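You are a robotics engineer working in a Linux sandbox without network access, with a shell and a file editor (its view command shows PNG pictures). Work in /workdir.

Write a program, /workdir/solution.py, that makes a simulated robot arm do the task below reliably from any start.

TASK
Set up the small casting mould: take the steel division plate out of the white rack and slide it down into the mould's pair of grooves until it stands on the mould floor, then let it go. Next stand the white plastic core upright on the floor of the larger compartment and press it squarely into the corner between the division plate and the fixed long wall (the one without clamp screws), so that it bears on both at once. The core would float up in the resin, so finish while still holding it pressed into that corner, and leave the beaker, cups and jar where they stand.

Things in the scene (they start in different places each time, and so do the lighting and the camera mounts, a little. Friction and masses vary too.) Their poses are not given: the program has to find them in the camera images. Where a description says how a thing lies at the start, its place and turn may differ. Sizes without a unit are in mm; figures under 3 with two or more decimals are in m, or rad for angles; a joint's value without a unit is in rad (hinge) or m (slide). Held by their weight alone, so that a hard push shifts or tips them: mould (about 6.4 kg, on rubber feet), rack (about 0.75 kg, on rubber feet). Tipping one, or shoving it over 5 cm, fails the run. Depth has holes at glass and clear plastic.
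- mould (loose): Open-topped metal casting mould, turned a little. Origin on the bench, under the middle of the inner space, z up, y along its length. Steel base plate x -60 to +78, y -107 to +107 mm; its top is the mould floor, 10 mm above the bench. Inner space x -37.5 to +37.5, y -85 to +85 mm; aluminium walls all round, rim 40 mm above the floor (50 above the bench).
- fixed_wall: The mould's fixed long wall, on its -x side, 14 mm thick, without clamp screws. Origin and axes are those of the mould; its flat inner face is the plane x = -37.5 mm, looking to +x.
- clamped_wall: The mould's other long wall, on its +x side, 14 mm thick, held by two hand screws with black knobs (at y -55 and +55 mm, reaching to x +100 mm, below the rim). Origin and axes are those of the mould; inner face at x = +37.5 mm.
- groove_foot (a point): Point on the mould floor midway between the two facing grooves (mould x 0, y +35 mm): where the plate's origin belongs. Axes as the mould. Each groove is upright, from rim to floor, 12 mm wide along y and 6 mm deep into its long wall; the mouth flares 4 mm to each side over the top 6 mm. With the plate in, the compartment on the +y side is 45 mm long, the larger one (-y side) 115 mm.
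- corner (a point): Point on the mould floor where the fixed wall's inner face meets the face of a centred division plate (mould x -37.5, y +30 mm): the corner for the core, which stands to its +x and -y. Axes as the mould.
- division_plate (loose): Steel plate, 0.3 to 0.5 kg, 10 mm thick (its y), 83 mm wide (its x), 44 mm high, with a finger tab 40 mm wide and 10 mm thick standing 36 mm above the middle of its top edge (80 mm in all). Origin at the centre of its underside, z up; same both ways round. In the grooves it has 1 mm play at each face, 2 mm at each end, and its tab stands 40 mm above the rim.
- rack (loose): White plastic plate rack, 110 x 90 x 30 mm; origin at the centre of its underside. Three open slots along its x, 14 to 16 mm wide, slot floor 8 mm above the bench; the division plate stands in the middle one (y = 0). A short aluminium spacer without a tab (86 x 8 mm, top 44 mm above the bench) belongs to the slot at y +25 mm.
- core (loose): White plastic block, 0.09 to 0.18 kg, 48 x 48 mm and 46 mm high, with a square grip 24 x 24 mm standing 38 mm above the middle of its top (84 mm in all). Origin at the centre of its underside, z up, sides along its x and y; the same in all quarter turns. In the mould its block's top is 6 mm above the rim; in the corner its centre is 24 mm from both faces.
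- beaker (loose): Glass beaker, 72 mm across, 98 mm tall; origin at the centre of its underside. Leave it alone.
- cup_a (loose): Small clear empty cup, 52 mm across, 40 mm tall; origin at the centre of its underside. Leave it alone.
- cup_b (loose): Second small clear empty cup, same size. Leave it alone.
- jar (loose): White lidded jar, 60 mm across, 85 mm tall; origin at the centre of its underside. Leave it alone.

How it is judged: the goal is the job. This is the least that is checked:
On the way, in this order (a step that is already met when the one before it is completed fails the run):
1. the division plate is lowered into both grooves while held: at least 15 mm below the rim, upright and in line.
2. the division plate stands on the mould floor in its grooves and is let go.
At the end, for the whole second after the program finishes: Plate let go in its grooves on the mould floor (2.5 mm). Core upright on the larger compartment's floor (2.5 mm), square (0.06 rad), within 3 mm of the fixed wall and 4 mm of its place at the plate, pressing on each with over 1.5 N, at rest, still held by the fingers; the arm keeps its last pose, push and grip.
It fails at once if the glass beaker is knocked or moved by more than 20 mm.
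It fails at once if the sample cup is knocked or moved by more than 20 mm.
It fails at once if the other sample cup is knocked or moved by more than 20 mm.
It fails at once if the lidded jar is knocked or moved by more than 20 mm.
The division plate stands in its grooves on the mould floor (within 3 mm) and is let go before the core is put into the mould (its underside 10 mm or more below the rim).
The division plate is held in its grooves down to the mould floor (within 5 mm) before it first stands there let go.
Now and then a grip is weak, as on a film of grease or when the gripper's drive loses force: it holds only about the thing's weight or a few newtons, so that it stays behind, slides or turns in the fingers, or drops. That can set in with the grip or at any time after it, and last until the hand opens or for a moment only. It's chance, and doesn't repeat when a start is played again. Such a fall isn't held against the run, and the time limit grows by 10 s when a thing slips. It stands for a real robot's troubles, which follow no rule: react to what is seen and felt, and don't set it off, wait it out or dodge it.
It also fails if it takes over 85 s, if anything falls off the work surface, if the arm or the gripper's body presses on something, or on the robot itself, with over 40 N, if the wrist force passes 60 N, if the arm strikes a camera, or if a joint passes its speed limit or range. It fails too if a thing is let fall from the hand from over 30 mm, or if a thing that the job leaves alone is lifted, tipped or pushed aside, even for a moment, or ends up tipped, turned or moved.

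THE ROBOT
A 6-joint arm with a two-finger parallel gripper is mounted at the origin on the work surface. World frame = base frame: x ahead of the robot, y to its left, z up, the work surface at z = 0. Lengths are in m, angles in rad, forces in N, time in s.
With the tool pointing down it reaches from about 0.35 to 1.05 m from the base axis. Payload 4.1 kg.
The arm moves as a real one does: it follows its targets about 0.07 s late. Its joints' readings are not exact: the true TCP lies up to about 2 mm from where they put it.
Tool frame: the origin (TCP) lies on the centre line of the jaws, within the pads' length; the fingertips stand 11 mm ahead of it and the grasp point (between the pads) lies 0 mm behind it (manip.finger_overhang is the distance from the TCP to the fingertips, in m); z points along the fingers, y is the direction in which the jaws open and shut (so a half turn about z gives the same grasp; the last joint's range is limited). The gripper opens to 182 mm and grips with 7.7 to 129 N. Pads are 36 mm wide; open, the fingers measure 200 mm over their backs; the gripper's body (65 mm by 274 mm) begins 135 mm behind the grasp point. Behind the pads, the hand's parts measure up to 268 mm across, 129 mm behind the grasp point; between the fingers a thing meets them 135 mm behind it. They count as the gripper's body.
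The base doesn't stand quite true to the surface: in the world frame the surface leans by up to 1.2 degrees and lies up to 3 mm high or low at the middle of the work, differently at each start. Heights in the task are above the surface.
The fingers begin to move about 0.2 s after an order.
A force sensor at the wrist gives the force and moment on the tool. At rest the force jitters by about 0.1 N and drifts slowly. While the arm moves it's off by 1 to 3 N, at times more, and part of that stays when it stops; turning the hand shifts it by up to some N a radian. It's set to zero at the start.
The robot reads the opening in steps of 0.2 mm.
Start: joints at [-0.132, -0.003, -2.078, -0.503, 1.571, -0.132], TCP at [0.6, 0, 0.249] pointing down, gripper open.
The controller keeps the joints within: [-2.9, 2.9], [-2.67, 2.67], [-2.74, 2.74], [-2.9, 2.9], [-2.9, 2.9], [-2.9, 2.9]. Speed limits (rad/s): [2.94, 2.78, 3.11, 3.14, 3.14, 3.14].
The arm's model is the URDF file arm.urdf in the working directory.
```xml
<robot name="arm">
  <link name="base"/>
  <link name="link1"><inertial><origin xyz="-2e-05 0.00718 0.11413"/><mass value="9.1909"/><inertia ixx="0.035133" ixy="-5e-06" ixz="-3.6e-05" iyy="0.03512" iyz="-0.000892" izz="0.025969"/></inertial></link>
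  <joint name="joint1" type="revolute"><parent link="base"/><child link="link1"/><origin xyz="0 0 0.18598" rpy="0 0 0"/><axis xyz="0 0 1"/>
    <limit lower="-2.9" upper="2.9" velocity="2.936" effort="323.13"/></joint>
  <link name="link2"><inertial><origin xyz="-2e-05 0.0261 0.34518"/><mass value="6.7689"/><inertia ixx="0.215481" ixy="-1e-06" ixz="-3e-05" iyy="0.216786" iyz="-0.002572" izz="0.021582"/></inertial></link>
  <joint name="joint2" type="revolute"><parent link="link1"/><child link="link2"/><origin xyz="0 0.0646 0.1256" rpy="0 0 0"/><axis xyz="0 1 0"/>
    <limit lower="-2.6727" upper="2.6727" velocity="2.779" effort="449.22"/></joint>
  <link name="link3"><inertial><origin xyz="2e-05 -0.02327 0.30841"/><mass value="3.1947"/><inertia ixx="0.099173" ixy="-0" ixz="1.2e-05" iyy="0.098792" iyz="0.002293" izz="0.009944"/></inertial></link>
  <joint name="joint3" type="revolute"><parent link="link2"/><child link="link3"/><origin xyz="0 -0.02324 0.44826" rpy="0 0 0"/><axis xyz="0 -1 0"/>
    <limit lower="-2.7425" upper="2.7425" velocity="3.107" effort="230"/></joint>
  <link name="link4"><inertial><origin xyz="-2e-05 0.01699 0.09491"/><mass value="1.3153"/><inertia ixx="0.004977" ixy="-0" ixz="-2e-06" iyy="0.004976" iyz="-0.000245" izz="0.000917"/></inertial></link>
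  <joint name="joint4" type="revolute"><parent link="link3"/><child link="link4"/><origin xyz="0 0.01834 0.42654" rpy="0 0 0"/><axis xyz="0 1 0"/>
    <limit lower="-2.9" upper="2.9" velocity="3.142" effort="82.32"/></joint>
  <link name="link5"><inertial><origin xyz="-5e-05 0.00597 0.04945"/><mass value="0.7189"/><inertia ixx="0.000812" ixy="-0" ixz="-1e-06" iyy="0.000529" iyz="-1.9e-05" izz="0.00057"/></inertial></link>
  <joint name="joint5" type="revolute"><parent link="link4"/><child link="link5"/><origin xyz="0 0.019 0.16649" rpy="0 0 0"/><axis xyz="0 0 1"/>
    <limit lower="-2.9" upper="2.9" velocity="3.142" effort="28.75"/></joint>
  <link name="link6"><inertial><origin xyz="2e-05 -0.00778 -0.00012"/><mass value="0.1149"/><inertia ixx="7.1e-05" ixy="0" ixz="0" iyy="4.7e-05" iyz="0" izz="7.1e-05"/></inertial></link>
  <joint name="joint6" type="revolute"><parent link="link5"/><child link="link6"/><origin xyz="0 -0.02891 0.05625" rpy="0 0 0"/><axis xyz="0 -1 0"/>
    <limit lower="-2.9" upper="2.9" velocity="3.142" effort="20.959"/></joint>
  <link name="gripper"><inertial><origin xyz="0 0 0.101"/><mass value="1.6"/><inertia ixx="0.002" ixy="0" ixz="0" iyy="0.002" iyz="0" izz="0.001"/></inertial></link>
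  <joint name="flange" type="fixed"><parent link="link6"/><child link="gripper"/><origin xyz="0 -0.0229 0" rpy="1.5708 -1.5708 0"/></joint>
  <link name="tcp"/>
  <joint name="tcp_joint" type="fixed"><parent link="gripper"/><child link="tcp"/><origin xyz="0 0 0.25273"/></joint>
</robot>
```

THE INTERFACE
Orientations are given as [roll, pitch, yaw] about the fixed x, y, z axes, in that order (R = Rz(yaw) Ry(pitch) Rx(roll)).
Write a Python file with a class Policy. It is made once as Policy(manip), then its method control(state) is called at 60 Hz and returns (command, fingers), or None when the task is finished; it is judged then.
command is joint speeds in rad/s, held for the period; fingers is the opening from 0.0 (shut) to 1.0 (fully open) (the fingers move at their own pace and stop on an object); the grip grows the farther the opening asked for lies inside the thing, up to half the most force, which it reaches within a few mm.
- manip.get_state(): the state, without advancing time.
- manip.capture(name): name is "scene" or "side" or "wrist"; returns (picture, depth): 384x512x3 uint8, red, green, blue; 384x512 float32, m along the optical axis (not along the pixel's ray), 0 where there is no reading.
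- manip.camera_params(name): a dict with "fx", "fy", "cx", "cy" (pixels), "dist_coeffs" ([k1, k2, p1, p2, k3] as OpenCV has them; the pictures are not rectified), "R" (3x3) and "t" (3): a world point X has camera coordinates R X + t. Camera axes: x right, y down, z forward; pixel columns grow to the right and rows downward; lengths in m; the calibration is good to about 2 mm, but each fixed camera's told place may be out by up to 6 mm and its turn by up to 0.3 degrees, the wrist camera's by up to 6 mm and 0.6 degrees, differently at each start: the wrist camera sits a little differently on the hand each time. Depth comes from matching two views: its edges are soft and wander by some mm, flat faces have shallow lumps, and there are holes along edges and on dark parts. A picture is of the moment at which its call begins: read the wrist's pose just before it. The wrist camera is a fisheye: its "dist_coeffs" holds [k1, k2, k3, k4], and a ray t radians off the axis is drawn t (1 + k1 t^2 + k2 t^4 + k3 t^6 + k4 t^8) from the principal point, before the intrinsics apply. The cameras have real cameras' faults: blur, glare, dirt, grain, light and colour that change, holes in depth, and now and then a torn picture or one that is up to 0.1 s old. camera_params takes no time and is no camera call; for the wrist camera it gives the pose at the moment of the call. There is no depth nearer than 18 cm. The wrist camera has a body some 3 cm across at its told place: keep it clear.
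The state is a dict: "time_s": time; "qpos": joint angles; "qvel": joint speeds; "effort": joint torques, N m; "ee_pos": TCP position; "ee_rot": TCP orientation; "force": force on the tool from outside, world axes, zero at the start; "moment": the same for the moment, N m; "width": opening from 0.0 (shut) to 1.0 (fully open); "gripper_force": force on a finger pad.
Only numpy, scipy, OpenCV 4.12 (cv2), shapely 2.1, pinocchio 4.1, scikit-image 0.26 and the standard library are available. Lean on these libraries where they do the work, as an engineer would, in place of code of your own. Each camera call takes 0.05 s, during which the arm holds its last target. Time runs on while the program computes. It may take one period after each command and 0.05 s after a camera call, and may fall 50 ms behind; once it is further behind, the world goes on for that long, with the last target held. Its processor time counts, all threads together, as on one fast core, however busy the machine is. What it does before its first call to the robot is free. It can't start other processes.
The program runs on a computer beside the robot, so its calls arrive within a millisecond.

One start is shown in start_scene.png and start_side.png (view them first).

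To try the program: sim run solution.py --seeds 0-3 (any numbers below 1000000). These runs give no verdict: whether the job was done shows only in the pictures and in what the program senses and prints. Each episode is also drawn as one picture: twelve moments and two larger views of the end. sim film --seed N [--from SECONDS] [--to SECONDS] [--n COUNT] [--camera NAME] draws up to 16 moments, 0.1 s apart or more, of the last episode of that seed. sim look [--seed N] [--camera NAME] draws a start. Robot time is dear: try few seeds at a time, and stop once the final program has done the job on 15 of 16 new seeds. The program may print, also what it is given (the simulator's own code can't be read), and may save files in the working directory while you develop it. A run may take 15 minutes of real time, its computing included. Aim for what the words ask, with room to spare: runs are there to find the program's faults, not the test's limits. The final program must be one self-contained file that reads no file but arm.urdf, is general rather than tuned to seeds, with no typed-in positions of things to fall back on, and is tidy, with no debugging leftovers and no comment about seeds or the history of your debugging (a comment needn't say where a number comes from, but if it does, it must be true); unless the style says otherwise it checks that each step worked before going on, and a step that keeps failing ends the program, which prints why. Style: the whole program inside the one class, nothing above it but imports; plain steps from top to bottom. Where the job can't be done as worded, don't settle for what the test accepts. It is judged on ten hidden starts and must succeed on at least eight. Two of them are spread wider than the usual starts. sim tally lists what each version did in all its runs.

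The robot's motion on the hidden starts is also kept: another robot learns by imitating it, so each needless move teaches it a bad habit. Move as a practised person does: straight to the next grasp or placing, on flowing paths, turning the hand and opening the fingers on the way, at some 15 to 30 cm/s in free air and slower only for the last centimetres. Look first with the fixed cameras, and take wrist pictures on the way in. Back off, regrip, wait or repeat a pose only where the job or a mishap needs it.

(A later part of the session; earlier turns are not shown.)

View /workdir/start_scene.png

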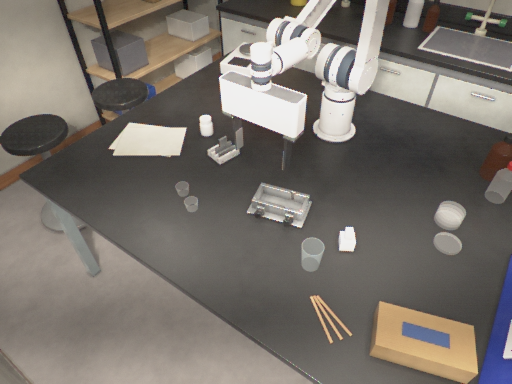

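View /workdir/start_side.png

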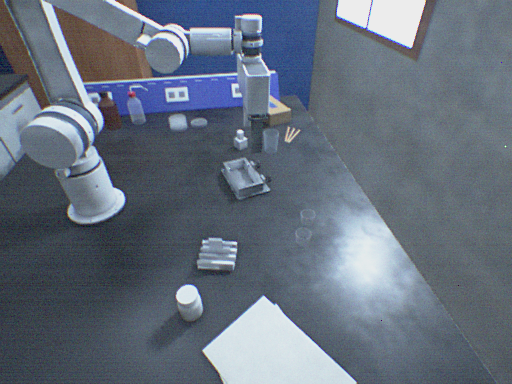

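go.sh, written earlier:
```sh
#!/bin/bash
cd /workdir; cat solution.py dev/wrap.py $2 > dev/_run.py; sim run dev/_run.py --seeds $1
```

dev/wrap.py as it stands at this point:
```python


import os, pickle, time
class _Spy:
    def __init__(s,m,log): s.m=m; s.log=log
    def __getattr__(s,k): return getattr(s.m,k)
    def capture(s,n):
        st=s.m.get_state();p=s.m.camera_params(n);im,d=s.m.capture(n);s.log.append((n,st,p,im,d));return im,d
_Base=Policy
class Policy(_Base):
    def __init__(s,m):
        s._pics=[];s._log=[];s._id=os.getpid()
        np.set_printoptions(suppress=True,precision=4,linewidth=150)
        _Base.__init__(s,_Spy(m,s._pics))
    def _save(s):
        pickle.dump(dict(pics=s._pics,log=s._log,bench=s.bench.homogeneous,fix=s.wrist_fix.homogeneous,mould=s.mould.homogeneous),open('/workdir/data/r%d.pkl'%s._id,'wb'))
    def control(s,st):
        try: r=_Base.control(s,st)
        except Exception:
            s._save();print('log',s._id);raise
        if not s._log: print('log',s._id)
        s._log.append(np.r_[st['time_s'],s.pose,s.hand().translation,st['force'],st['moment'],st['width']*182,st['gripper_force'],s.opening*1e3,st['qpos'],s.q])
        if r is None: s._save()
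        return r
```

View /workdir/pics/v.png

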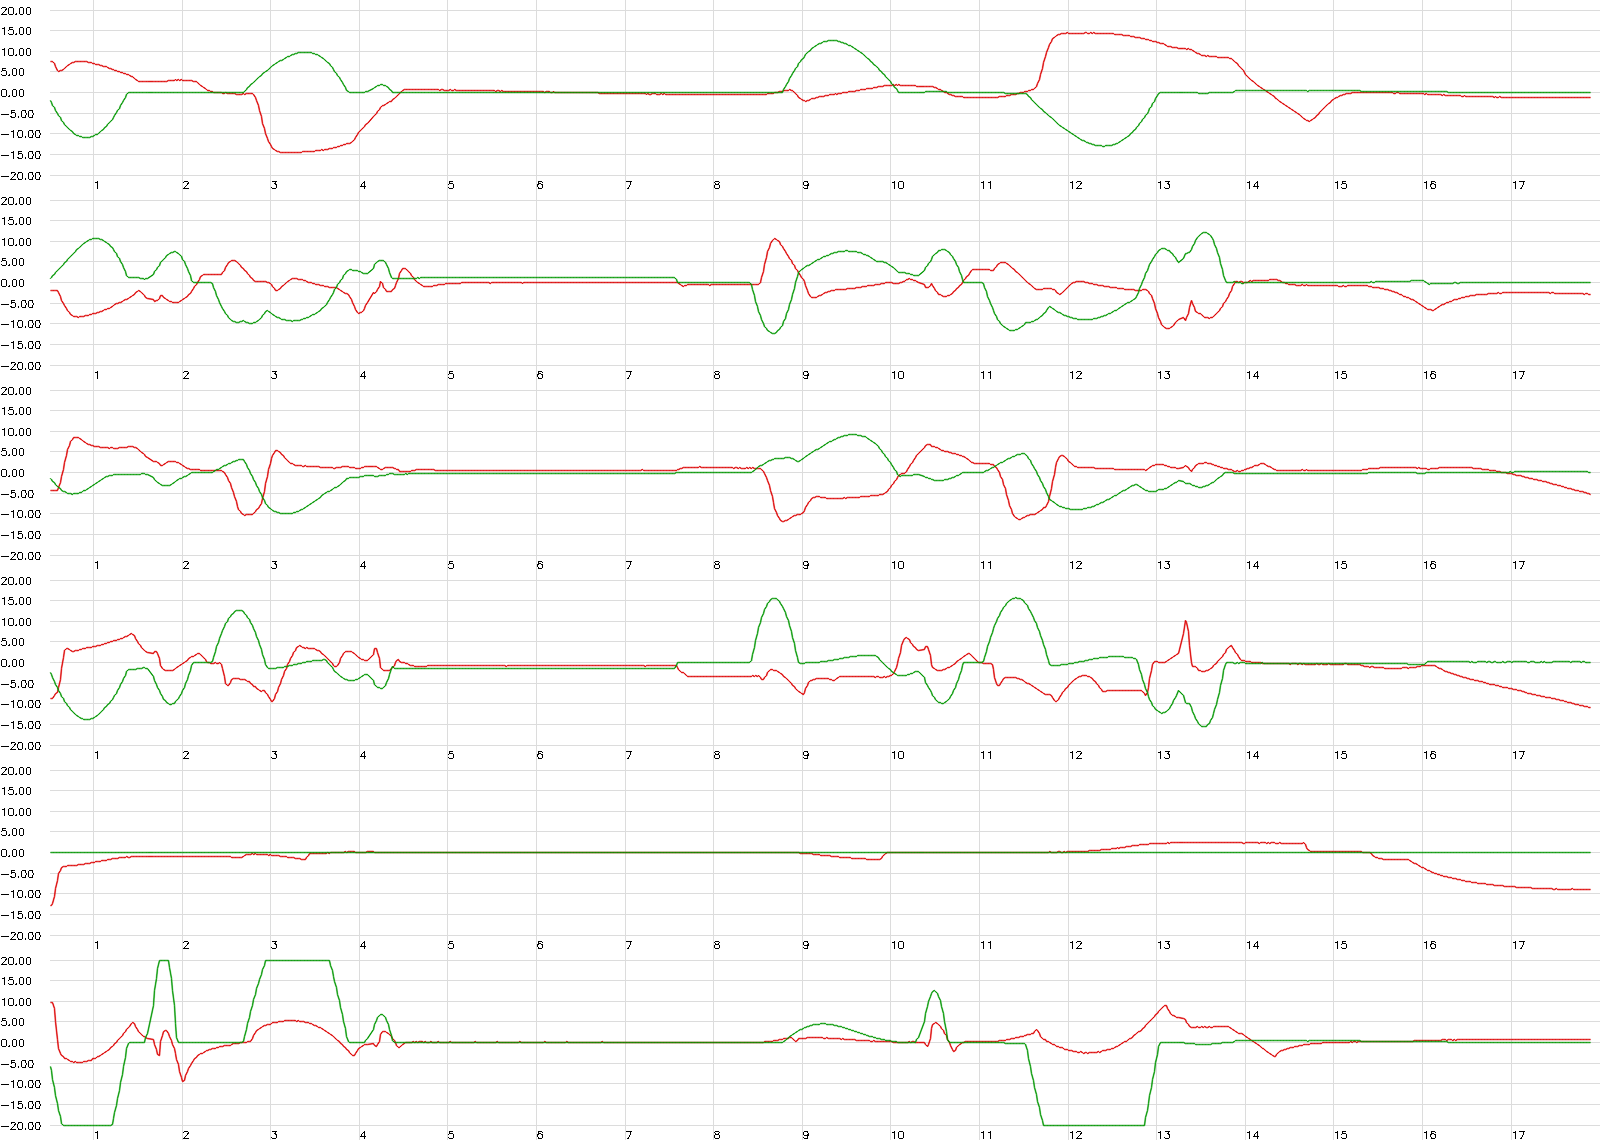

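```bash
cd /workdir; cat > solution.py <<'E'
from collections import deque

import cv2
import numpy as np
import pinocchio as pin
from scipy import ndimage
from scipy.optimize import least_squares
from scipy.spatial.transform import Rotation


class Policy:
    """Sets the division plate into the mould, then holds the core pressed into the corner.

    All poses are in the bench frame (z = 0 on the leaning work surface). The job is a
    generator that yields one command per control period.
    """

    class Mishap(Exception):
        """A step did not work."""

    DT = 1 / 60
    LAG = 0.082             # from giving a command until the arm is there
    FULL_OPENING = 0.182
    ATTEMPTS = 6

    # Shapes are unions of boxes: x from, x to, y from, y to, z from, z to.
    MOULD = np.array([[-51.5, -37.5, -99, 99, 10, 50], [37.5, 51.5, -99, 99, 10, 50],
                      [-37.5, 37.5, -99, -85, 10, 50], [-37.5, 37.5, 85, 99, 10, 50],
                      [-60, 78, -107, 107, 0, 10],
                      [60, 100, -70, -40, 10, 44], [60, 100, 40, 70, 10, 44]]) / 1000
    WALLS = MOULD[:4]
    PLATE = np.array([[-41.5, 41.5, -5, 5, 0, 44], [-20, 20, -5, 5, 44, 80]]) / 1000
    FULL_RACK = np.array([[-55, 55, -45, 45, 0, 30], [-41.5, 41.5, -5, 5, 8, 52],
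                          [-20, 20, -5, 5, 52, 88]]) / 1000
    CORE = np.array([[-24, 24, -24, 24, 0, 46], [-12, 12, -12, 12, 46, 84]]) / 1000
    FLOOR, RIM, TAB_TOP, TALLEST = 0.010, 0.050, 0.090, 0.098
    GROOVE_FOOT = np.array([0, 0.035, FLOOR])
    CORE_PLACE = np.array([-0.0135, 0.007, FLOOR])      # with the plate's play taken up
    GRIP_HEIGHT = 0.063                                 # of the TCP above a thing's underside
    DOWN = np.diag([1.0, -1.0, -1.0])

    AREA, CELL = np.array([[0.25, -0.65], [1.05, 0.65]]), 0.004     # of the height map
    ON_BENCH, IN_JAWS, FREE = [0, 1, 5], [0, 2, 4], [0, 1, 2, 3, 4, 5]  # twist axes of a fit

    def __init__(self, manip):
        cv2.setNumThreads(1)
        self.model = pin.buildModelFromUrdf("arm.urdf")
        self.data = self.model.createData()
        self.tcp = self.model.getFrameId("tcp")
        size = np.round((self.AREA[1] - self.AREA[0]) / self.CELL).astype(int)
        self.cells = self.AREA[0] + self.CELL * np.dstack(np.indices(size))
        self.manip = manip
        self.rays = {}
        self.clock, self.strokes = 0.0, []
        self.history, self.forces = deque(maxlen=12), deque(maxlen=10)
        self.trim, self.pull = np.zeros(6), np.zeros(6)
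        self.opening, self.gripped_width = self.FULL_OPENING, None
        self.touching = self.overloaded = False
        self.script = self.job()

    def control(self, state):
        self.state = state
        return next(self.script, None)

    # ------------------------------------------------------------------ the job

    def job(self):
        self.q, self.sent = self.state["qpos"].copy(), self.state["qpos"].copy()
        try:
            self.survey()
            self.goal = self.vector(self.hand(), 0)
            self.pose = self.goal.copy()
            yield from self.persist("plate", self.PLATE, self.plate_start, self.set_plate)
            yield from self.persist("core", self.CORE, self.core_start, self.set_core)
            print("Done: the plate stands in its grooves and the core is held in the corner.")
        except self.Mishap as why:
            print(f"Stopped: {why}.")

    def persist(self, name, shape, start, step):
        """Do a step with one thing; after a mishap, find the thing again and repeat."""
        self.shape, self.thing = shape, start
        self.forget(start)
        for attempt in range(self.ATTEMPTS):
            try:
                if attempt:
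                    yield from self.recover()
                yield from step()
                return
            except self.Mishap as why:
                print(f"{self.state['time_s']:.1f} s, {name}: {why}.")
                self.halt()
        raise self.Mishap(f"the {name} could not be set in {self.ATTEMPTS} attempts")

    def set_plate(self):
        yield from self.pick(self.yaw(self.mould), np.pi)
        yaw = self.reachable_yaw(self.yaw(self.mould), np.pi) - self.yaw(self.mould)
        foot = self.upright(self.GROOVE_FOOT, yaw)
        for _ in range(4):
            yield from self.carry(self.raised(self.mould * foot, 0.065), self.RIM)
            yield from self.check_mould_and_grip()
            if (yield from self.slide_into_grooves(self.mould * foot)):
                break
            foot.translation[0] += self.nudge
        else:
            raise self.Mishap("it does not enter the grooves")
        yield from self.release()
        self.check_seated(self.mould * foot)

    def slide_into_grooves(self, seat):
        """Lower the plate to the floor, giving way sideways. False if it is stopped higher up."""
        yield from self.wait(self.move(self.hand_for(self.raised(seat, 0.045))) - 0.1)
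        yield from self.line_up(0.0008)
        felt = yield from self.lower(seat.translation[2], slow_at=self.RIM)
        self.thing = self.hand() * self.held
        height = self.thing.translation[2] - self.FLOOR
        print('seated', felt, self.mould.actInv(self.thing).translation, self.felt())
        if height < 0.004:
            return True
        # The moment about the plate's underside tells which end stands on the rim.
        lever = self.bench.rotation @ (self.thing.translation - self.hand().act(np.array([0, 0, -0.253])))
        moment = self.state["moment"] - self.rest_moment - np.cross(lever, self.bench.rotation @ self.felt())
        self.nudge = 0.002 * np.sign(moment @ self.mould.rotation[:, 1])
        print(f"The plate is stopped {1000 * height:.0f} mm above the floor.", moment)
        self.touching = False
        return False

    def check_seated(self, seat):
        points = self.glance()
        self.thing, count = self.fit(points[points[:, 2] > self.RIM + 0.002], self.PLATE, seat,
                                     [0, 1, 2], (0.01, 0.003))
        off = seat.actInv(self.thing).translation
        print('check', count, off)
        if count < 40 or np.any(np.abs(off) > [0.006, 0.004, 0.003]):
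            raise self.Mishap("it is not seen standing in the grooves")
        self.plate_seat = self.thing

    def set_core(self):
        # The jaws end up across the mould, where the fingers stay clear of the plate's tab.
        across = self.nearest(self.yaw(self.mould) + np.pi / 2, self.azimuth(self.mould), np.pi)
        x, y, z = self.mould.actInv(self.thing).translation
        if abs(x) < 0.03 and -0.07 < y < 0.015 and z < self.FLOOR + 0.005:
            yield from self.pick(across, np.pi / 2, turn_share=1)
            self.move(self.hand_for(self.upright(self.thing.translation, across)), 0.4)
            yield from self.wait(0.4)
            self.tare()
        else:
            yield from self.pick(across, np.pi / 2)
            spot = self.upright(self.CORE_PLACE + [0.006, -0.008, 0], across - self.yaw(self.mould))
            yield from self.carry(self.raised(self.mould * spot, 0.075), self.TAB_TOP)
            yield from self.check_mould_and_grip()
            yield from self.wait(self.move(self.hand_for(self.raised(self.mould * spot, 0.048))) - 0.2)
            yield from self.line_up(0.003)
            felt = yield from self.lower(self.FLOOR)
            print('floor', felt, self.mould.actInv(self.hand() * self.held).translation, self.felt())
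            if (self.hand() * self.held).translation[2] > self.FLOOR + 0.005:
                raise self.Mishap("it is stopped above the floor")
        yield from self.press_into_corner()

    def press_into_corner(self):
        """Steer by force until wall, plate and floor all push back steadily."""
        wanted, slack = np.array([10, -10, 3]), np.array([2, 2, 2.5])
        axes, steady, why = self.mould.rotation, 0, "the push does not settle"
        for _ in range(round(6 / self.DT)):
            force = axes.T @ self.felt()
            self.touching = np.abs(force[:2]).max() > 3 or force[2] > 6
            speed = np.clip((force - wanted) * [0.0014, 0.0014, 0.0008], -0.014, 0.014)
            self.goal[:3] += axes @ speed * self.DT
            yield from self.tick()
            beyond = self.mould.actInv(self.hand() * self.held).translation - self.CORE_PLACE
            if beyond[1] > 0.0045 or min(beyond[0], beyond[2]) < -0.006:
                why = "it slides in the fingers"
                break
            steady = steady + 1 if np.all(np.abs(force - wanted) < slack) else 0
            if steady >= 15:
                why = self.fault_in_corner()
                print('pressed', force, beyond)
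                if why is None:
                    return
                break
        self.thing = self.hand() * self.held
        yield from self.release()
        raise self.Mishap(why)

    def fault_in_corner(self):
        points = self.glance()
        self.refine_mould(points)
        core, count = self.fit(points[points[:, 2] > self.RIM + 0.003], self.CORE, self.view * self.held,
                               self.FREE, (0.008, 0.003))
        placed = self.mould.actInv(core)
        skew = self.nearest(self.yaw(placed), 0, np.pi / 2)
        print('corner', count, placed.translation - self.CORE_PLACE, skew, self.tilt(core), self.view.actInv(core).translation)
        if count > 100 and np.abs(placed.translation - self.CORE_PLACE).max() > 0.003:
            return "it is not seen in the corner"
        if abs(self.view.actInv(core).translation[0]) > 0.005 or self.state["gripper_force"] < 30:
            return "the grip is not sound"
        return None

    # ------------------------------------------------------------ handling a thing

    def pick(self, next_yaw, period, turn_share=0.5):
        """Take the standing thing by its tab or grip, checking its place on the way in."""
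        wish = self.goal[5] + turn_share * (next_yaw - self.goal[5])
        self.thing = self.upright(self.thing.translation, self.nearest(self.yaw(self.thing), wish, period))
        grip = pin.SE3(self.DOWN, np.array([0, 0, self.GRIP_HEIGHT]))
        self.opening = 0.06
        yield from self.reach(self.vector(self.raised(self.thing * grip, 0.05)))
        for _ in range(3):
            points = self.glance()
            above = points[:, 2] - self.thing.translation[2]
            seen, _ = self.fit(points[above > 0.042], self.shape, self.thing, self.ON_BENCH, (0.025,))
            seen, count = self.fit(points[above > 0.026], self.shape, seen, self.ON_BENCH, (0.003,))
            if count > 120:
                break
        else:
            raise self.Mishap("it is not seen where it should stand")
        print('pick', count, pin.log6(self.thing.actInv(seen)).vector)
        self.thing = seen
        yield from self.grasp(grip, 2 * self.shape[1, 3])

    def grasp(self, grip, width):
        goal = self.vector(self.thing * grip)
        self.opening = width + 0.02
        self.move(np.r_[goal[:2], self.goal[2], goal[3:]], 0.3)
        yield from self.wait(self.move(goal) - 0.1)
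        yield from self.line_up(0.0015)
        yield from self.close(width)

    def close(self, width):
        self.opening = width - 0.01
        for _ in range(45):
            yield from self.tick()
            if self.state["gripper_force"] > 40:
                break
        self.held = self.hand().actInv(self.thing)
        print('grip', self.state["gripper_force"], self.width(), self.held.translation)
        self.held.translation[1] = 0
        if self.state["gripper_force"] < 40 or abs(self.width() - width) > 0.004:
            yield from self.release()
            raise self.Mishap("the grip is not firm")
        self.gripped_width = width

    def release(self):
        self.gripped_width, self.touching = None, True
        self.opening = max(0.05, self.width() + 0.02)
        for _ in range(45):
            yield from self.tick()
            if self.width() > self.opening - 0.012:
                break
        self.touching = False

    def check_mould_and_grip(self):
        """One wrist picture shows both the mould and how the thing sits in the fingers."""
        for _ in range(3):
            points = self.glance()
            if self.refine_mould(points):
                break
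            yield from self.tick()
        else:
            raise self.Mishap("the mould is not seen")
        self.check_grip(points[points[:, 2] > self.RIM + 0.004])

    def check_grip(self, points):
        expected = self.view * self.held
        fits = []
        for slid in (0, 0.012, 0.024):
            fits.append(self.fit(points, self.shape, self.raised(expected, -slid), self.IN_JAWS,
                                 (0.008, 0.003), about=self.view))
            if fits[0][1] > 180 and np.linalg.norm(fits[0][0].translation - expected.translation) < 0.003:
                break
        seen, count = max(fits, key=lambda found: found[1])
        change = pin.log6(expected.actInv(seen))
        print('inhand', count, change.vector)
        if count > 80 and (np.linalg.norm(change.linear) > 0.0025 or np.linalg.norm(change.angular) > 0.04):
            print("It has shifted in the fingers.")
            self.held = self.view.actInv(seen)

    def lower(self, level, slow_at=None):
        """Go down until the held thing is stopped; True if that was felt."""
        speed = 0.03
        for tick in range(round(8 / self.DT)):
            hang = self.hand().translation[2] - (self.hand() * self.held).translation[2]
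            aimed, height = self.pose[2] - hang, self.hand().translation[2] - hang
            if tick == 0:
                self.tare()
            force = self.felt()
            if force[2] > (4 if aimed < level + 0.004 else 7):
                self.halt()
                self.touching = True
                return True
            if height < level - 0.004:
                break
            limit = np.interp(aimed - level, [0.002, 0.005, 0.03], [0.008, 0.03, 0.11])
            if slow_at and height > slow_at - 0.003:
                limit = min(limit, 0.02)
            speed = min(limit, speed + 0.4 * self.DT)
            sideways = force[:2] - np.clip(force[:2], -3, 3)
            self.touching = sideways.any()
            self.goal[:3] += np.r_[np.clip(0.002 * sideways, -0.015, 0.015), -speed] * self.DT
            yield from self.tick()
        return False

    def recover(self):
        raise self.Mishap("no recovery")
        yield

    # ------------------------------------------------------------------- seeing

    def survey(self):
        """Find the bench and the things with all three cameras, before moving."""
        for _ in range(3):
            views = [self.capture(name) for name in ("scene", "side")]
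            clouds = [self.cloud(*view) for view in views]
            planes = [self.bench_plane(points) for points in clouds]
            plane = np.mean(planes, axis=0)
            self.bench = pin.SE3(self.turn_between([0, 0, 1], [*-plane[:2], 1]), np.array([0, 0, plane[2]]))
            for points, own in zip(clouds, planes):
                points[:, 2] -= points[:, :2] @ own[:2] + own[2]
            points = np.vstack([*clouds, self.calibrate_wrist()])
            points = points[(points[:, 2] > 0.004) & (points[:, 2] < 0.13)]
            heights = self.height_map(points)
            self.obstacles = np.maximum(ndimage.median_filter(heights, 3), self.glass_map(views))
            found = [self.search(heights, points, shape, period) for shape, period in
                     ((self.MOULD, 2 * np.pi), (self.FULL_RACK, np.pi), (self.CORE, np.pi / 2))]
            if all(pose is not None for pose in found):
                self.mould, rack, self.core_start = found
                self.plate_start = self.raised(rack, 0.008)
                return
        raise self.Mishap("the cameras do not find the mould, the rack and the core")

    def calibrate_wrist(self):
        """Correct the wrist camera's tilt by the bench, and its place by the open fingers."""
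        hand = self.bench * self.hand()
        for _ in range(3):
            points = self.cloud(*self.capture("wrist"))
            normal = [*-self.bench_plane(points)[:2], 1]
            turn = self.turn_between(hand.rotation.T @ normal, hand.rotation.T @ self.bench.rotation[:, 2])
            local = self.into(hand, points)
            turned, marks = local @ turn.T, []
            for side in (1, -1):
                finger = turned[(np.abs(turned - [0, side * 0.093, -0.016]) < [0.03, 0.016, 0.038]).all(axis=1)]
                if len(finger) > 400:
                    behind = side * (finger[:, 1] - np.median(finger[:, 1]))
                    pad, edge = finger[np.abs(behind) < 0.0015], finger[(behind > 0.002) & (behind < 0.007)]
                    if len(edge) > 15:
                        marks.append([np.median(edge[:, 0]), np.median(pad[:, 1]) - side * self.width() / 2,
                                      np.percentile(pad[:, 2], 99)])
            if len(marks) == 2:
                break
        if not marks:
            raise self.Mishap("the wrist camera does not see the fingers")
        self.wrist_fix = pin.SE3(turn, [0.018, 0, 0.009] - np.mean(marks, axis=0))
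        points = self.onto(self.hand() * self.wrist_fix, local)
        level = self.bench_plane(points) @ [0.6, 0, 1]
        self.bench.translation[2] += level
        print('cal', np.round(marks, 4).tolist(), level)
        return points - [0, 0, level]

    def capture(self, name):
        camera = self.manip.camera_params(name)
        return name, camera, self.manip.capture(name)[1]

    def cloud(self, name, camera, depth):
        """World points of a depth picture."""
        if name not in self.rays:
            v, u = np.indices(depth.shape)
            xy = np.dstack([(u - camera["cx"]) / camera["fx"], (v - camera["cy"]) / camera["fy"]])
            if name == "wrist":
                angles = np.linspace(0, 1.5, 1500)
                drawn = angles * np.polyval([*camera["dist_coeffs"][3::-1], 1], angles ** 2)
                radius = np.linalg.norm(xy, axis=2) + 1e-9
                xy *= (np.tan(np.interp(radius, drawn, angles)) / radius)[..., None]
            else:
                xy = cv2.undistortPoints(xy.reshape(-1, 1, 2), np.eye(3), camera["dist_coeffs"]).reshape(xy.shape)
            self.rays[name] = np.dstack([xy, np.ones_like(depth)])
        seen = depth > 0
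        return (self.rays[name][seen] * depth[seen][:, None] - camera["t"]) @ camera["R"]

    def glance(self, radius=0.2):
        """Wrist points around the hand, without the fingers, levelled on the bench they show."""
        self.state = self.manip.get_state()
        hand = self.hand()
        local = self.onto(self.wrist_fix * (self.bench * hand).inverse(), self.cloud(*self.capture("wrist")))
        local = local[local[:, 0] ** 2 + local[:, 1] ** 2 < radius ** 2]
        fingers = (local[:, 2] < 0.016) & (np.abs(local[:, 0]) < 0.024) & (
            np.abs(local[:, 1]) > self.width() / 2 - 0.001)
        points = self.onto(hand, local[~fingers])
        low = points[np.abs(points[:, 2]) < 0.02, 2]
        level = np.median(low[np.abs(low - np.percentile(low, 25)) < 0.004]) if len(low) > 200 else 0.0
        self.view = self.raised(hand, -level)
        print('level', round(level, 4), 't', round(self.state['time_s'], 2))
        return points - [0, 0, level]

    def refine_mould(self, points):
        walls = points[(points[:, 2] > 0.016) & (points[:, 2] < 0.054)]
        seen, count = self.fit(walls, self.WALLS, self.mould, self.ON_BENCH, (0.015, 0.003))
        print('mould', count, pin.log6(self.mould.actInv(seen)).vector)
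        if count > 600:
            self.mould = seen
        return count > 600

    @staticmethod
    def bench_plane(points):
        """Coefficients of z = a x + b y + c."""
        points = points[::7]
        points = points[(points[:, 0] > 0.3) & (points[:, 0] < 0.95) & (np.abs(points[:, 1]) < 0.55)]
        terms = np.c_[points[:, :2], np.ones(len(points))]
        plane = np.zeros(3)
        for band in (0.025, 0.012, 0.006, 0.004):
            near = np.abs(terms @ plane - points[:, 2]) < band
            plane = np.linalg.lstsq(terms[near], points[near, 2], rcond=None)[0]
        return plane

    def cell_of(self, points):
        index = np.round((points[:, :2] - self.AREA[0]) / self.CELL).astype(int)
        return tuple(np.clip(index, 0, np.array(self.cells.shape[:2]) - 1).T)

    def height_map(self, points):
        heights = np.zeros(self.cells.shape[:2], np.float32)
        np.maximum.at(heights, self.cell_of(points), points[:, 2].astype(np.float32))
        return ndimage.grey_closing(heights, 2)

    def glass_map(self, views):
        """Clear things leave holes in the depth: mark what both fixed cameras see as a hole."""
        heights = np.zeros(self.cells.shape[:2], np.float32)
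        holes = [cv2.morphologyEx(np.uint8(depth == 0), cv2.MORPH_OPEN, np.ones((4, 4))) for _, _, depth in views]
        for probe, top in ((0.02, 0.04), (0.07, self.TALLEST)):
            points = self.onto(self.bench, np.insert(self.cells.reshape(-1, 2), 2, probe, axis=1))
            clear = np.ones(len(points), bool)
            for (_, camera, _), hole in zip(views, holes):
                x, y, z = (points @ camera["R"].T + camera["t"]).T
                pixels = [camera["fy"] * y / z + camera["cy"], camera["fx"] * x / z + camera["cx"]]
                clear &= ndimage.map_coordinates(hole, pixels, order=0) > 0
            heights[clear.reshape(heights.shape)] = top
        return heights

    def search(self, heights, points, shape, period):
        """Best standing pose of a shape in the height map, which it is then wiped from."""
        half = int(np.hypot(np.abs(shape[:, :2]).max(), np.abs(shape[:, 2:4]).max()) / self.CELL) + 4
        gx, gy = np.mgrid[-half:half + 1, -half:half + 1] * self.CELL
        matches = []
        for yaw in np.arange(-period / 2, period / 2, np.radians(10)):
            x, y = np.cos(yaw) * gx + np.sin(yaw) * gy, np.cos(yaw) * gy - np.sin(yaw) * gx
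            model = np.max([(x > b[0]) * (x < b[1]) * (y > b[2]) * (y < b[3]) * b[5] for b in shape], axis=0)
            window = cv2.dilate((model > 0).astype(float), np.ones((5, 5)))
            misfit = 1 + (cv2.filter2D(heights ** 2, -1, window)
                          - 2 * cv2.filter2D(heights, -1, model)) / np.sum(model ** 2)
            cell = np.unravel_index(misfit.argmin(), misfit.shape)
            matches.append((misfit[cell], *self.cells[cell], yaw))
        misfit, x, y, yaw = min(matches)
        print('search', np.round(min(matches), 3))
        if misfit > 0.65:
            return None
        pose, _ = self.fit(points[points[:, 2] > 0.015], shape, self.upright([x, y, 0], yaw), self.ON_BENCH, (0.01,))
        heights[self.footprint(shape, pose, 0.008)] = 0
        return pose

    def footprint(self, shape, pose, margin):
        """Cells of the height map under a standing shape."""
        local = (self.cells - pose.translation[:2]) @ pose.rotation[:2, :2]
        return np.all((local > shape[:, [0, 2]].min(axis=0) - margin)
                      & (local < shape[:, [1, 3]].max(axis=0) + margin), axis=2)

    def forget(self, start):
        """Take the thing to be handled off the obstacle map; the rack and its spacer stay."""
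        under = self.footprint(self.shape, start, 0.016)
        self.obstacles[under] = np.minimum(self.obstacles[under], 0.044 if self.shape is self.PLATE else 0)

    def fit(self, points, shape, pose, axes, gates, about=None):
        """Move a shape along some twist axes onto the points; returns its pose and their number."""
        basis = (pose.actInv(about) if about else pin.SE3.Identity()).action
        twists = basis @ np.diag([1, 1, 1, 20, 20, 20])[:, axes] / 1000
        points = points[np.sum((points - pose.translation) ** 2, axis=1) < 0.15 ** 2]
        for gate in gates:
            local = self.into(pose, points)
            local = local[np.abs(self.distance(local, shape)) < gate]
            if len(local) < 20:
                return pose, 0
            some = local[::1 + len(local) // 900]
            step = least_squares(lambda s: 1000 * self.distance(self.into(pin.exp6(twists @ s), some), shape),
                                 np.zeros(len(axes)), loss="cauchy", f_scale=350 * gate, ftol=1e-3, max_nfev=15).x
            pose = pose * pin.exp6(twists @ step)
        return pose, len(local)

    @staticmethod
    def distance(points, shape):
        """Signed distance of points from a shape."""
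        points = np.ascontiguousarray(points.T)
        beyond = np.maximum(shape[:, 0::2, None] - points, points - shape[:, 1::2, None])
        outside = np.sqrt(np.sum(np.maximum(beyond, 0) ** 2, axis=1))
        return np.min(outside + np.minimum(beyond.max(axis=1), 0), axis=0)

    # ------------------------------------------------------------------- moving

    def reach(self, goal):
        """Take the empty hand to a goal, with the fingertips above everything."""
        yield from self.travel(goal, np.full(40, self.TALLEST + 0.015), 0.012)

    def carry(self, pose, barrier):
        """Take the held thing to a pose, over what is in the way and a barrier at the end."""
        goal = self.hand_for(pose)
        line = np.linspace(self.goal[:3], goal[:3], 40)
        under = ndimage.maximum_filter(self.obstacles, 29)[self.cell_of(line)]
        near_end = np.linalg.norm(line[:, :2] - goal[:2], axis=1) < 0.09
        under = np.clip(under, barrier * near_end, self.TALLEST)
        yield from self.travel(goal, under + 0.008 + goal[2] - pose.translation[2], 0.018)

    def travel(self, goal, lowest, headroom):
        """Rise, cross and descend in one arch that keeps above `lowest`, given along the way."""
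        start = self.goal.copy()
        top = max(start[2], goal[2], lowest.max() + headroom)
        span = np.linalg.norm(goal[:2] - start[:2])
        if span < 0.015 and np.abs(goal - start)[3:].max() < 0.15:
            yield from self.wait(self.move(goal) + 0.1)
            return
        rise, crossing = self.duration(top - start[2]), self.duration(np.linalg.norm(goal[:3] - start[:3]),
                                                                      np.abs(goal - start)[3:].max())
        times = np.linspace(0, crossing, 60)
        share = self.ease(times / crossing)
        lowest = np.interp(share, np.linspace(0, 1, len(lowest)), lowest)
        lowest[(times < 0.05) | (times > crossing - 0.05)] = 0
        for delay in np.arange(0, rise + 0.03, 0.03):
            heights = start[2] + (top - start[2]) * self.ease((times + delay) / rise)
            if np.all(heights >= lowest):
                break
        for onset in np.arange(0, crossing, 0.03):
            fall = max(self.duration(top - goal[2]), crossing + 0.3 - onset)
            if np.all(heights - (top - goal[2]) * self.ease((times - onset) / fall) >= lowest):
                break
        self.move(np.r_[start[:2], top, start[3:]], rise)
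        yield from self.wait(delay)
        self.move(np.r_[goal[:2], top, goal[3:]], crossing)
        yield from self.wait(onset)
        self.move(goal, fall)
        yield from self.wait(max(crossing + 0.15 - onset, fall - 0.2))

    def move(self, goal, duration=None):
        """Add a smooth stroke to those under way, so that they blend; returns its duration."""
        step = goal - self.goal
        duration = duration or self.duration(np.linalg.norm(step[:3]), np.abs(step[3:]).max())
        self.strokes.append((self.clock, duration, step))
        self.goal = self.goal + step
        return duration

    @staticmethod
    def duration(length, angle=0.0):
        return max(length / 0.19, np.sqrt(length / 0.2), angle / 1.1, 0.1)

    @staticmethod
    def ease(share):
        share = np.clip(share, 0, 1)
        return share * share * (3 - 2 * share)

    def halt(self):
        self.strokes, self.goal = [], self.pose.copy()

    def wait(self, duration):
        for _ in range(round(duration / self.DT)):
            yield from self.tick()

    def line_up(self, tolerance):
        """Go on until the hand is really over its goal."""
        for k in range(40):
            if np.linalg.norm(self.hand().translation[:2] - self.goal[:2]) < tolerance:
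                break
            yield from self.tick()
        print('lineup', k)

    def tick(self):
        """One control period along the strokes, watching grip and force."""
        self.clock += self.DT
        self.strokes = [stroke for stroke in self.strokes if self.clock < stroke[0] + stroke[1]]
        self.pose = self.goal - sum((1 - self.ease((self.clock - start) / duration)) * step
                                    for start, duration, step in self.strokes)
        self.q = self.solve(self.frame(self.pose), self.q, 2)
        self.history.append([self.state["time_s"], *self.q])
        if not self.touching:
            # Joint friction leaves the arm some mm off its targets, so aim past them by that much.
            times, *joints = np.transpose(self.history)
            error = [np.interp(times[-1] - self.LAG, times, joint) for joint in joints] - self.state["qpos"]
            self.pull = 0.4 * np.clip(error, -0.02, 0.02)
            self.trim = np.clip(self.trim + 7 * self.DT * error, -0.025, 0.025)
        speeds = (self.q + self.trim + self.pull - self.sent) / self.DT
        speeds /= max(1, np.abs(speeds).max() / 2.2)
        self.sent += speeds * self.DT
        yield speeds, self.opening / self.FULL_OPENING

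        self.forces.append([*self.state["force"], *self.state["moment"]])
        if self.gripped_width and self.width() < self.gripped_width - 0.005:
            self.gripped_width = None
            raise self.Mishap("it slipped out of the fingers")
        was_overloaded, self.overloaded = self.overloaded, np.linalg.norm(self.state["force"]) > 38
        if self.overloaded and not was_overloaded:
            raise self.Mishap("the hand ran into something")

    def solve(self, hand, q, steps):
        """Joints that put the hand at a pose, by Newton steps from q."""
        target = self.bench * hand
        for _ in range(steps):
            jacobian = pin.computeFrameJacobian(self.model, self.data, q, self.tcp)
            pin.framesForwardKinematics(self.model, self.data, q)
            step = np.linalg.solve(jacobian, pin.log6(self.data.oMf[self.tcp].actInv(target)).vector)
            q = q + step / max(1, np.abs(step).max() / 0.4)
        return q

    # --------------------------------------------------------- senses and geometry

    def hand(self):
        return self.bench.actInv(pin.SE3(pin.rpy.rpyToMatrix(self.state["ee_rot"]), self.state["ee_pos"]))

    def width(self):
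        return self.state["width"] * self.FULL_OPENING

    def tare(self):
        self.rest_force, self.rest_moment = np.split(np.mean(self.forces, axis=0), 2)

    def felt(self):
        return self.bench.rotation.T @ (self.state["force"] - self.rest_force)

    def frame(self, vector):
        """Hand pose of [x, y, z, roll, pitch, yaw]; zero angles point straight down."""
        return pin.SE3(pin.rpy.rpyToMatrix(vector[3:]) @ self.DOWN, vector[:3])

    def vector(self, hand, near_yaw=None):
        roll, pitch, yaw = pin.rpy.matrixToRpy(hand.rotation @ self.DOWN)
        near_yaw = self.azimuth(hand) if near_yaw is None else near_yaw
        return np.r_[hand.translation, roll, pitch, self.nearest(yaw, near_yaw, 2 * np.pi)]

    def hand_for(self, pose):
        """Where the hand must be for the held thing to have a pose."""
        return self.vector(pose * self.held.inverse())

    def reachable_yaw(self, yaw, period):
        return self.nearest(yaw, (self.goal[5] + self.azimuth(self.mould)) / 2, period)

    @staticmethod
    def upright(position, yaw):
        return pin.SE3(pin.rpy.rpyToMatrix(0, 0, yaw), np.array(position, float))

    @staticmethod
    def raised(pose, height):
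        return pin.SE3(pose.rotation, pose.translation + [0, 0, height])

    @staticmethod
    def yaw(pose):
        return np.arctan2(pose.rotation[1, 0], pose.rotation[0, 0])

    @staticmethod
    def tilt(pose):
        return np.arccos(np.clip(pose.rotation[2, 2], -1, 1))

    @staticmethod
    def azimuth(pose):
        return np.arctan2(pose.translation[1], pose.translation[0])

    @staticmethod
    def nearest(angle, to, period):
        return angle + period * np.round((to - angle) / period)

    @staticmethod
    def into(pose, points):
        return (points - pose.translation) @ pose.rotation

    @staticmethod
    def onto(pose, points):
        return points @ pose.rotation.T + pose.translation

    @staticmethod
    def turn_between(source, target):
        return Rotation.align_vectors([target], [source])[0].as_matrix()
E
sed -i 's/np.r_\[st\[.time_s.\],s.pose,/np.r_[st["time_s"],s.pose[[0,1,2,5,4]],/; s/if r is None: s._save()/if r is None or (len(s._log)%60==0 and os.path.exists("\/workdir\/dev\/often")): s._save()/' dev/wrap.py
dev/go.sh 0-1
```

```text
seed 0: ran (16.64 s, 0.31 s of it while the program computed)
  peaks (forces smoothed over 0.04 s; joint_speed as a share of its limit): {'wrist_N': 23.78, 'joint_speed': 0.57}
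  printed:
    cal [[0.015, 0.0017, 0.0052], [0.0142, 0.0018, 0.0053]] -0.005813658102325502
    search [ 0.39   0.47   0.006 -0.349]
    search [ 0.298  0.594 -0.158  0.349]
    search [ 0.285  0.546  0.282 -0.087]
    log 9002
    level 0.0004 t 1.71
    pick 298 [-0.001   0.0009  0.      0.     -0.     -0.0293]
    lineup 9
    grip 64.22055244445801 0.009849341238471674 [-0.0012  0.0004  0.0643]
    level -0.0008 t 4.36
    mould 2264 [ 0.0009  0.0024  0.      0.     -0.     -0.0049]
    inhand 249 [-0.      0.      0.0011 -0.      0.0116 -0.    ]
    lineup 30
    seated True [0.0002 0.0353 0.0087] [-1.8269 -0.6785  9.4846]
    level -0.0008 t 7.14
    check 357 [ 0.0013 -0.      0.0002]
    level -0.0011 t 8.96
    pick 748 [ 0.0015  0.0019  0.      0.     -0.     -0.0574]
    lineup 4
    grip 64.47985053062439 0.023787088274044795 [0.0003 0.0008 0.0636]
    level -0.0012 t 11.71
    mould 1402 [ 0.0002 -0.0021  0.      0.      0.      0.0002]
    inhand 833 [ 0.0005  0.     -0.0006  0.     -0.0017 -0.    ]
    lineup 0
    floor True [-0.0079  0.0003  0.0102] [-2.0282  1.0099  6.3361]
    level -0.0013 t 14.99
    mould 2323 [0.0001 0.0001 0.     0.     0.     0.0006]
    corner 481 [-0.0005  0.0034  0.0008] -0.044812198692518734 0.0138141786759281 [ 0.0023 -0.0002  0.0644]
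    pressed [  9.0609 -11.7793   4.4058] [-0.0003  0.0016  0.0003]
    15.3 s, core: it is not seen in the corner.
    15.3 s, core: no recovery.
    15.3 s, core: no recovery.
    15.3 s, core: no recovery.
    15.3 s, core: no recovery.
    15.3 s, core: no recovery.
    Stopped: the core could not be set in 6 attempts.
seed 1: ran (21.67 s, 0.46 s of it while the program computed)
  peaks (forces smoothed over 0.04 s; joint_speed as a share of its limit): {'wrist_N': 18.11, 'joint_speed': 0.31}
  printed:
    cal [[0.0153, -0.0035, 0.0071], [0.0149, -0.0039, 0.0067]] 0.0043950667423999935
    search [0.38  0.61  0.07  0.349]
    search [ 0.32   0.498 -0.434  0.   ]
    search [0.171 0.558 0.298 0.087]
    log 9003
    level 0.0011 t 3.19
    pick 320 [0.0024 0.001  0.     0.     0.     0.0015]
    lineup 13
    grip 64.1028106212616 0.009849341238471674 [-0.001   0.0017  0.0639]
    level 0.0002 t 7.61
    mould 2714 [-0.     -0.0007  0.      0.     -0.     -0.0151]
    inhand 251 [-0.0002  0.      0.0015 -0.      0.0035 -0.    ]
    lineup 4
    seated True [-0.005   0.0372  0.0483] [-7.0099 -0.5983 14.9276]
    The plate is stopped 38 mm above the floor. [-0.2608  0.3655 -0.0495]
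    level 0.0002 t 8.47
    mould 2495 [-0.0001  0.0004  0.      0.      0.      0.0024]
    inhand 255 [ 0.0002  0.      0.0014  0.     -0.0034  0.    ]
    lineup 39
    seated True [0.0028 0.0364 0.0484] [ 1.4209 -0.6913 13.5583]
    The plate is stopped 38 mm above the floor. [ 0.3059 -0.7457 -0.0421]
    level 0.0001 t 10.24
    mould 2536 [ 0.0001  0.0001  0.      0.     -0.     -0.0021]
    inhand 248 [-0.0004  0.      0.0016 -0.      0.004  -0.    ]
    lineup 39
    seated True [-0.002   0.0342  0.0093] [-8.2406  6.4842 12.2172]
    level 0.0004 t 12.66
    check 403 [-0.0013 -0.0012  0.0004]
    level -0.0001 t 14.22
    pick 739 [ 0.0013 -0.0011  0.      0.      0.      0.0439]
    lineup 8
    grip 64.48425650596619 0.023787088274044795 [-0.0008 -0.002   0.0639]
    level 0.0 t 16.74
    mould 1547 [-0.001   0.0009  0.      0.      0.      0.0087]
    inhand 773 [ 0.0001  0.      0.0005  0.      0.0015 -0.    ]
    lineup 0
    floor True [-0.008  -0.0021  0.0061] [-3.7729 -1.1089 11.0409]
    20.4 s, core: it slides in the fingers.
    20.4 s, core: no recovery.
    20.4 s, core: no recovery.
    20.4 s, core: no recovery.
    20.4 s, core: no recovery.
    20.4 s, core: no recovery.
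    Stopped: the core could not be set in 6 attempts.
seed 0 drawn, picture: /workdir/pics/film_15_0.png
seed 1 drawn, picture: /workdir/pics/film_15_1.png
2 run
```

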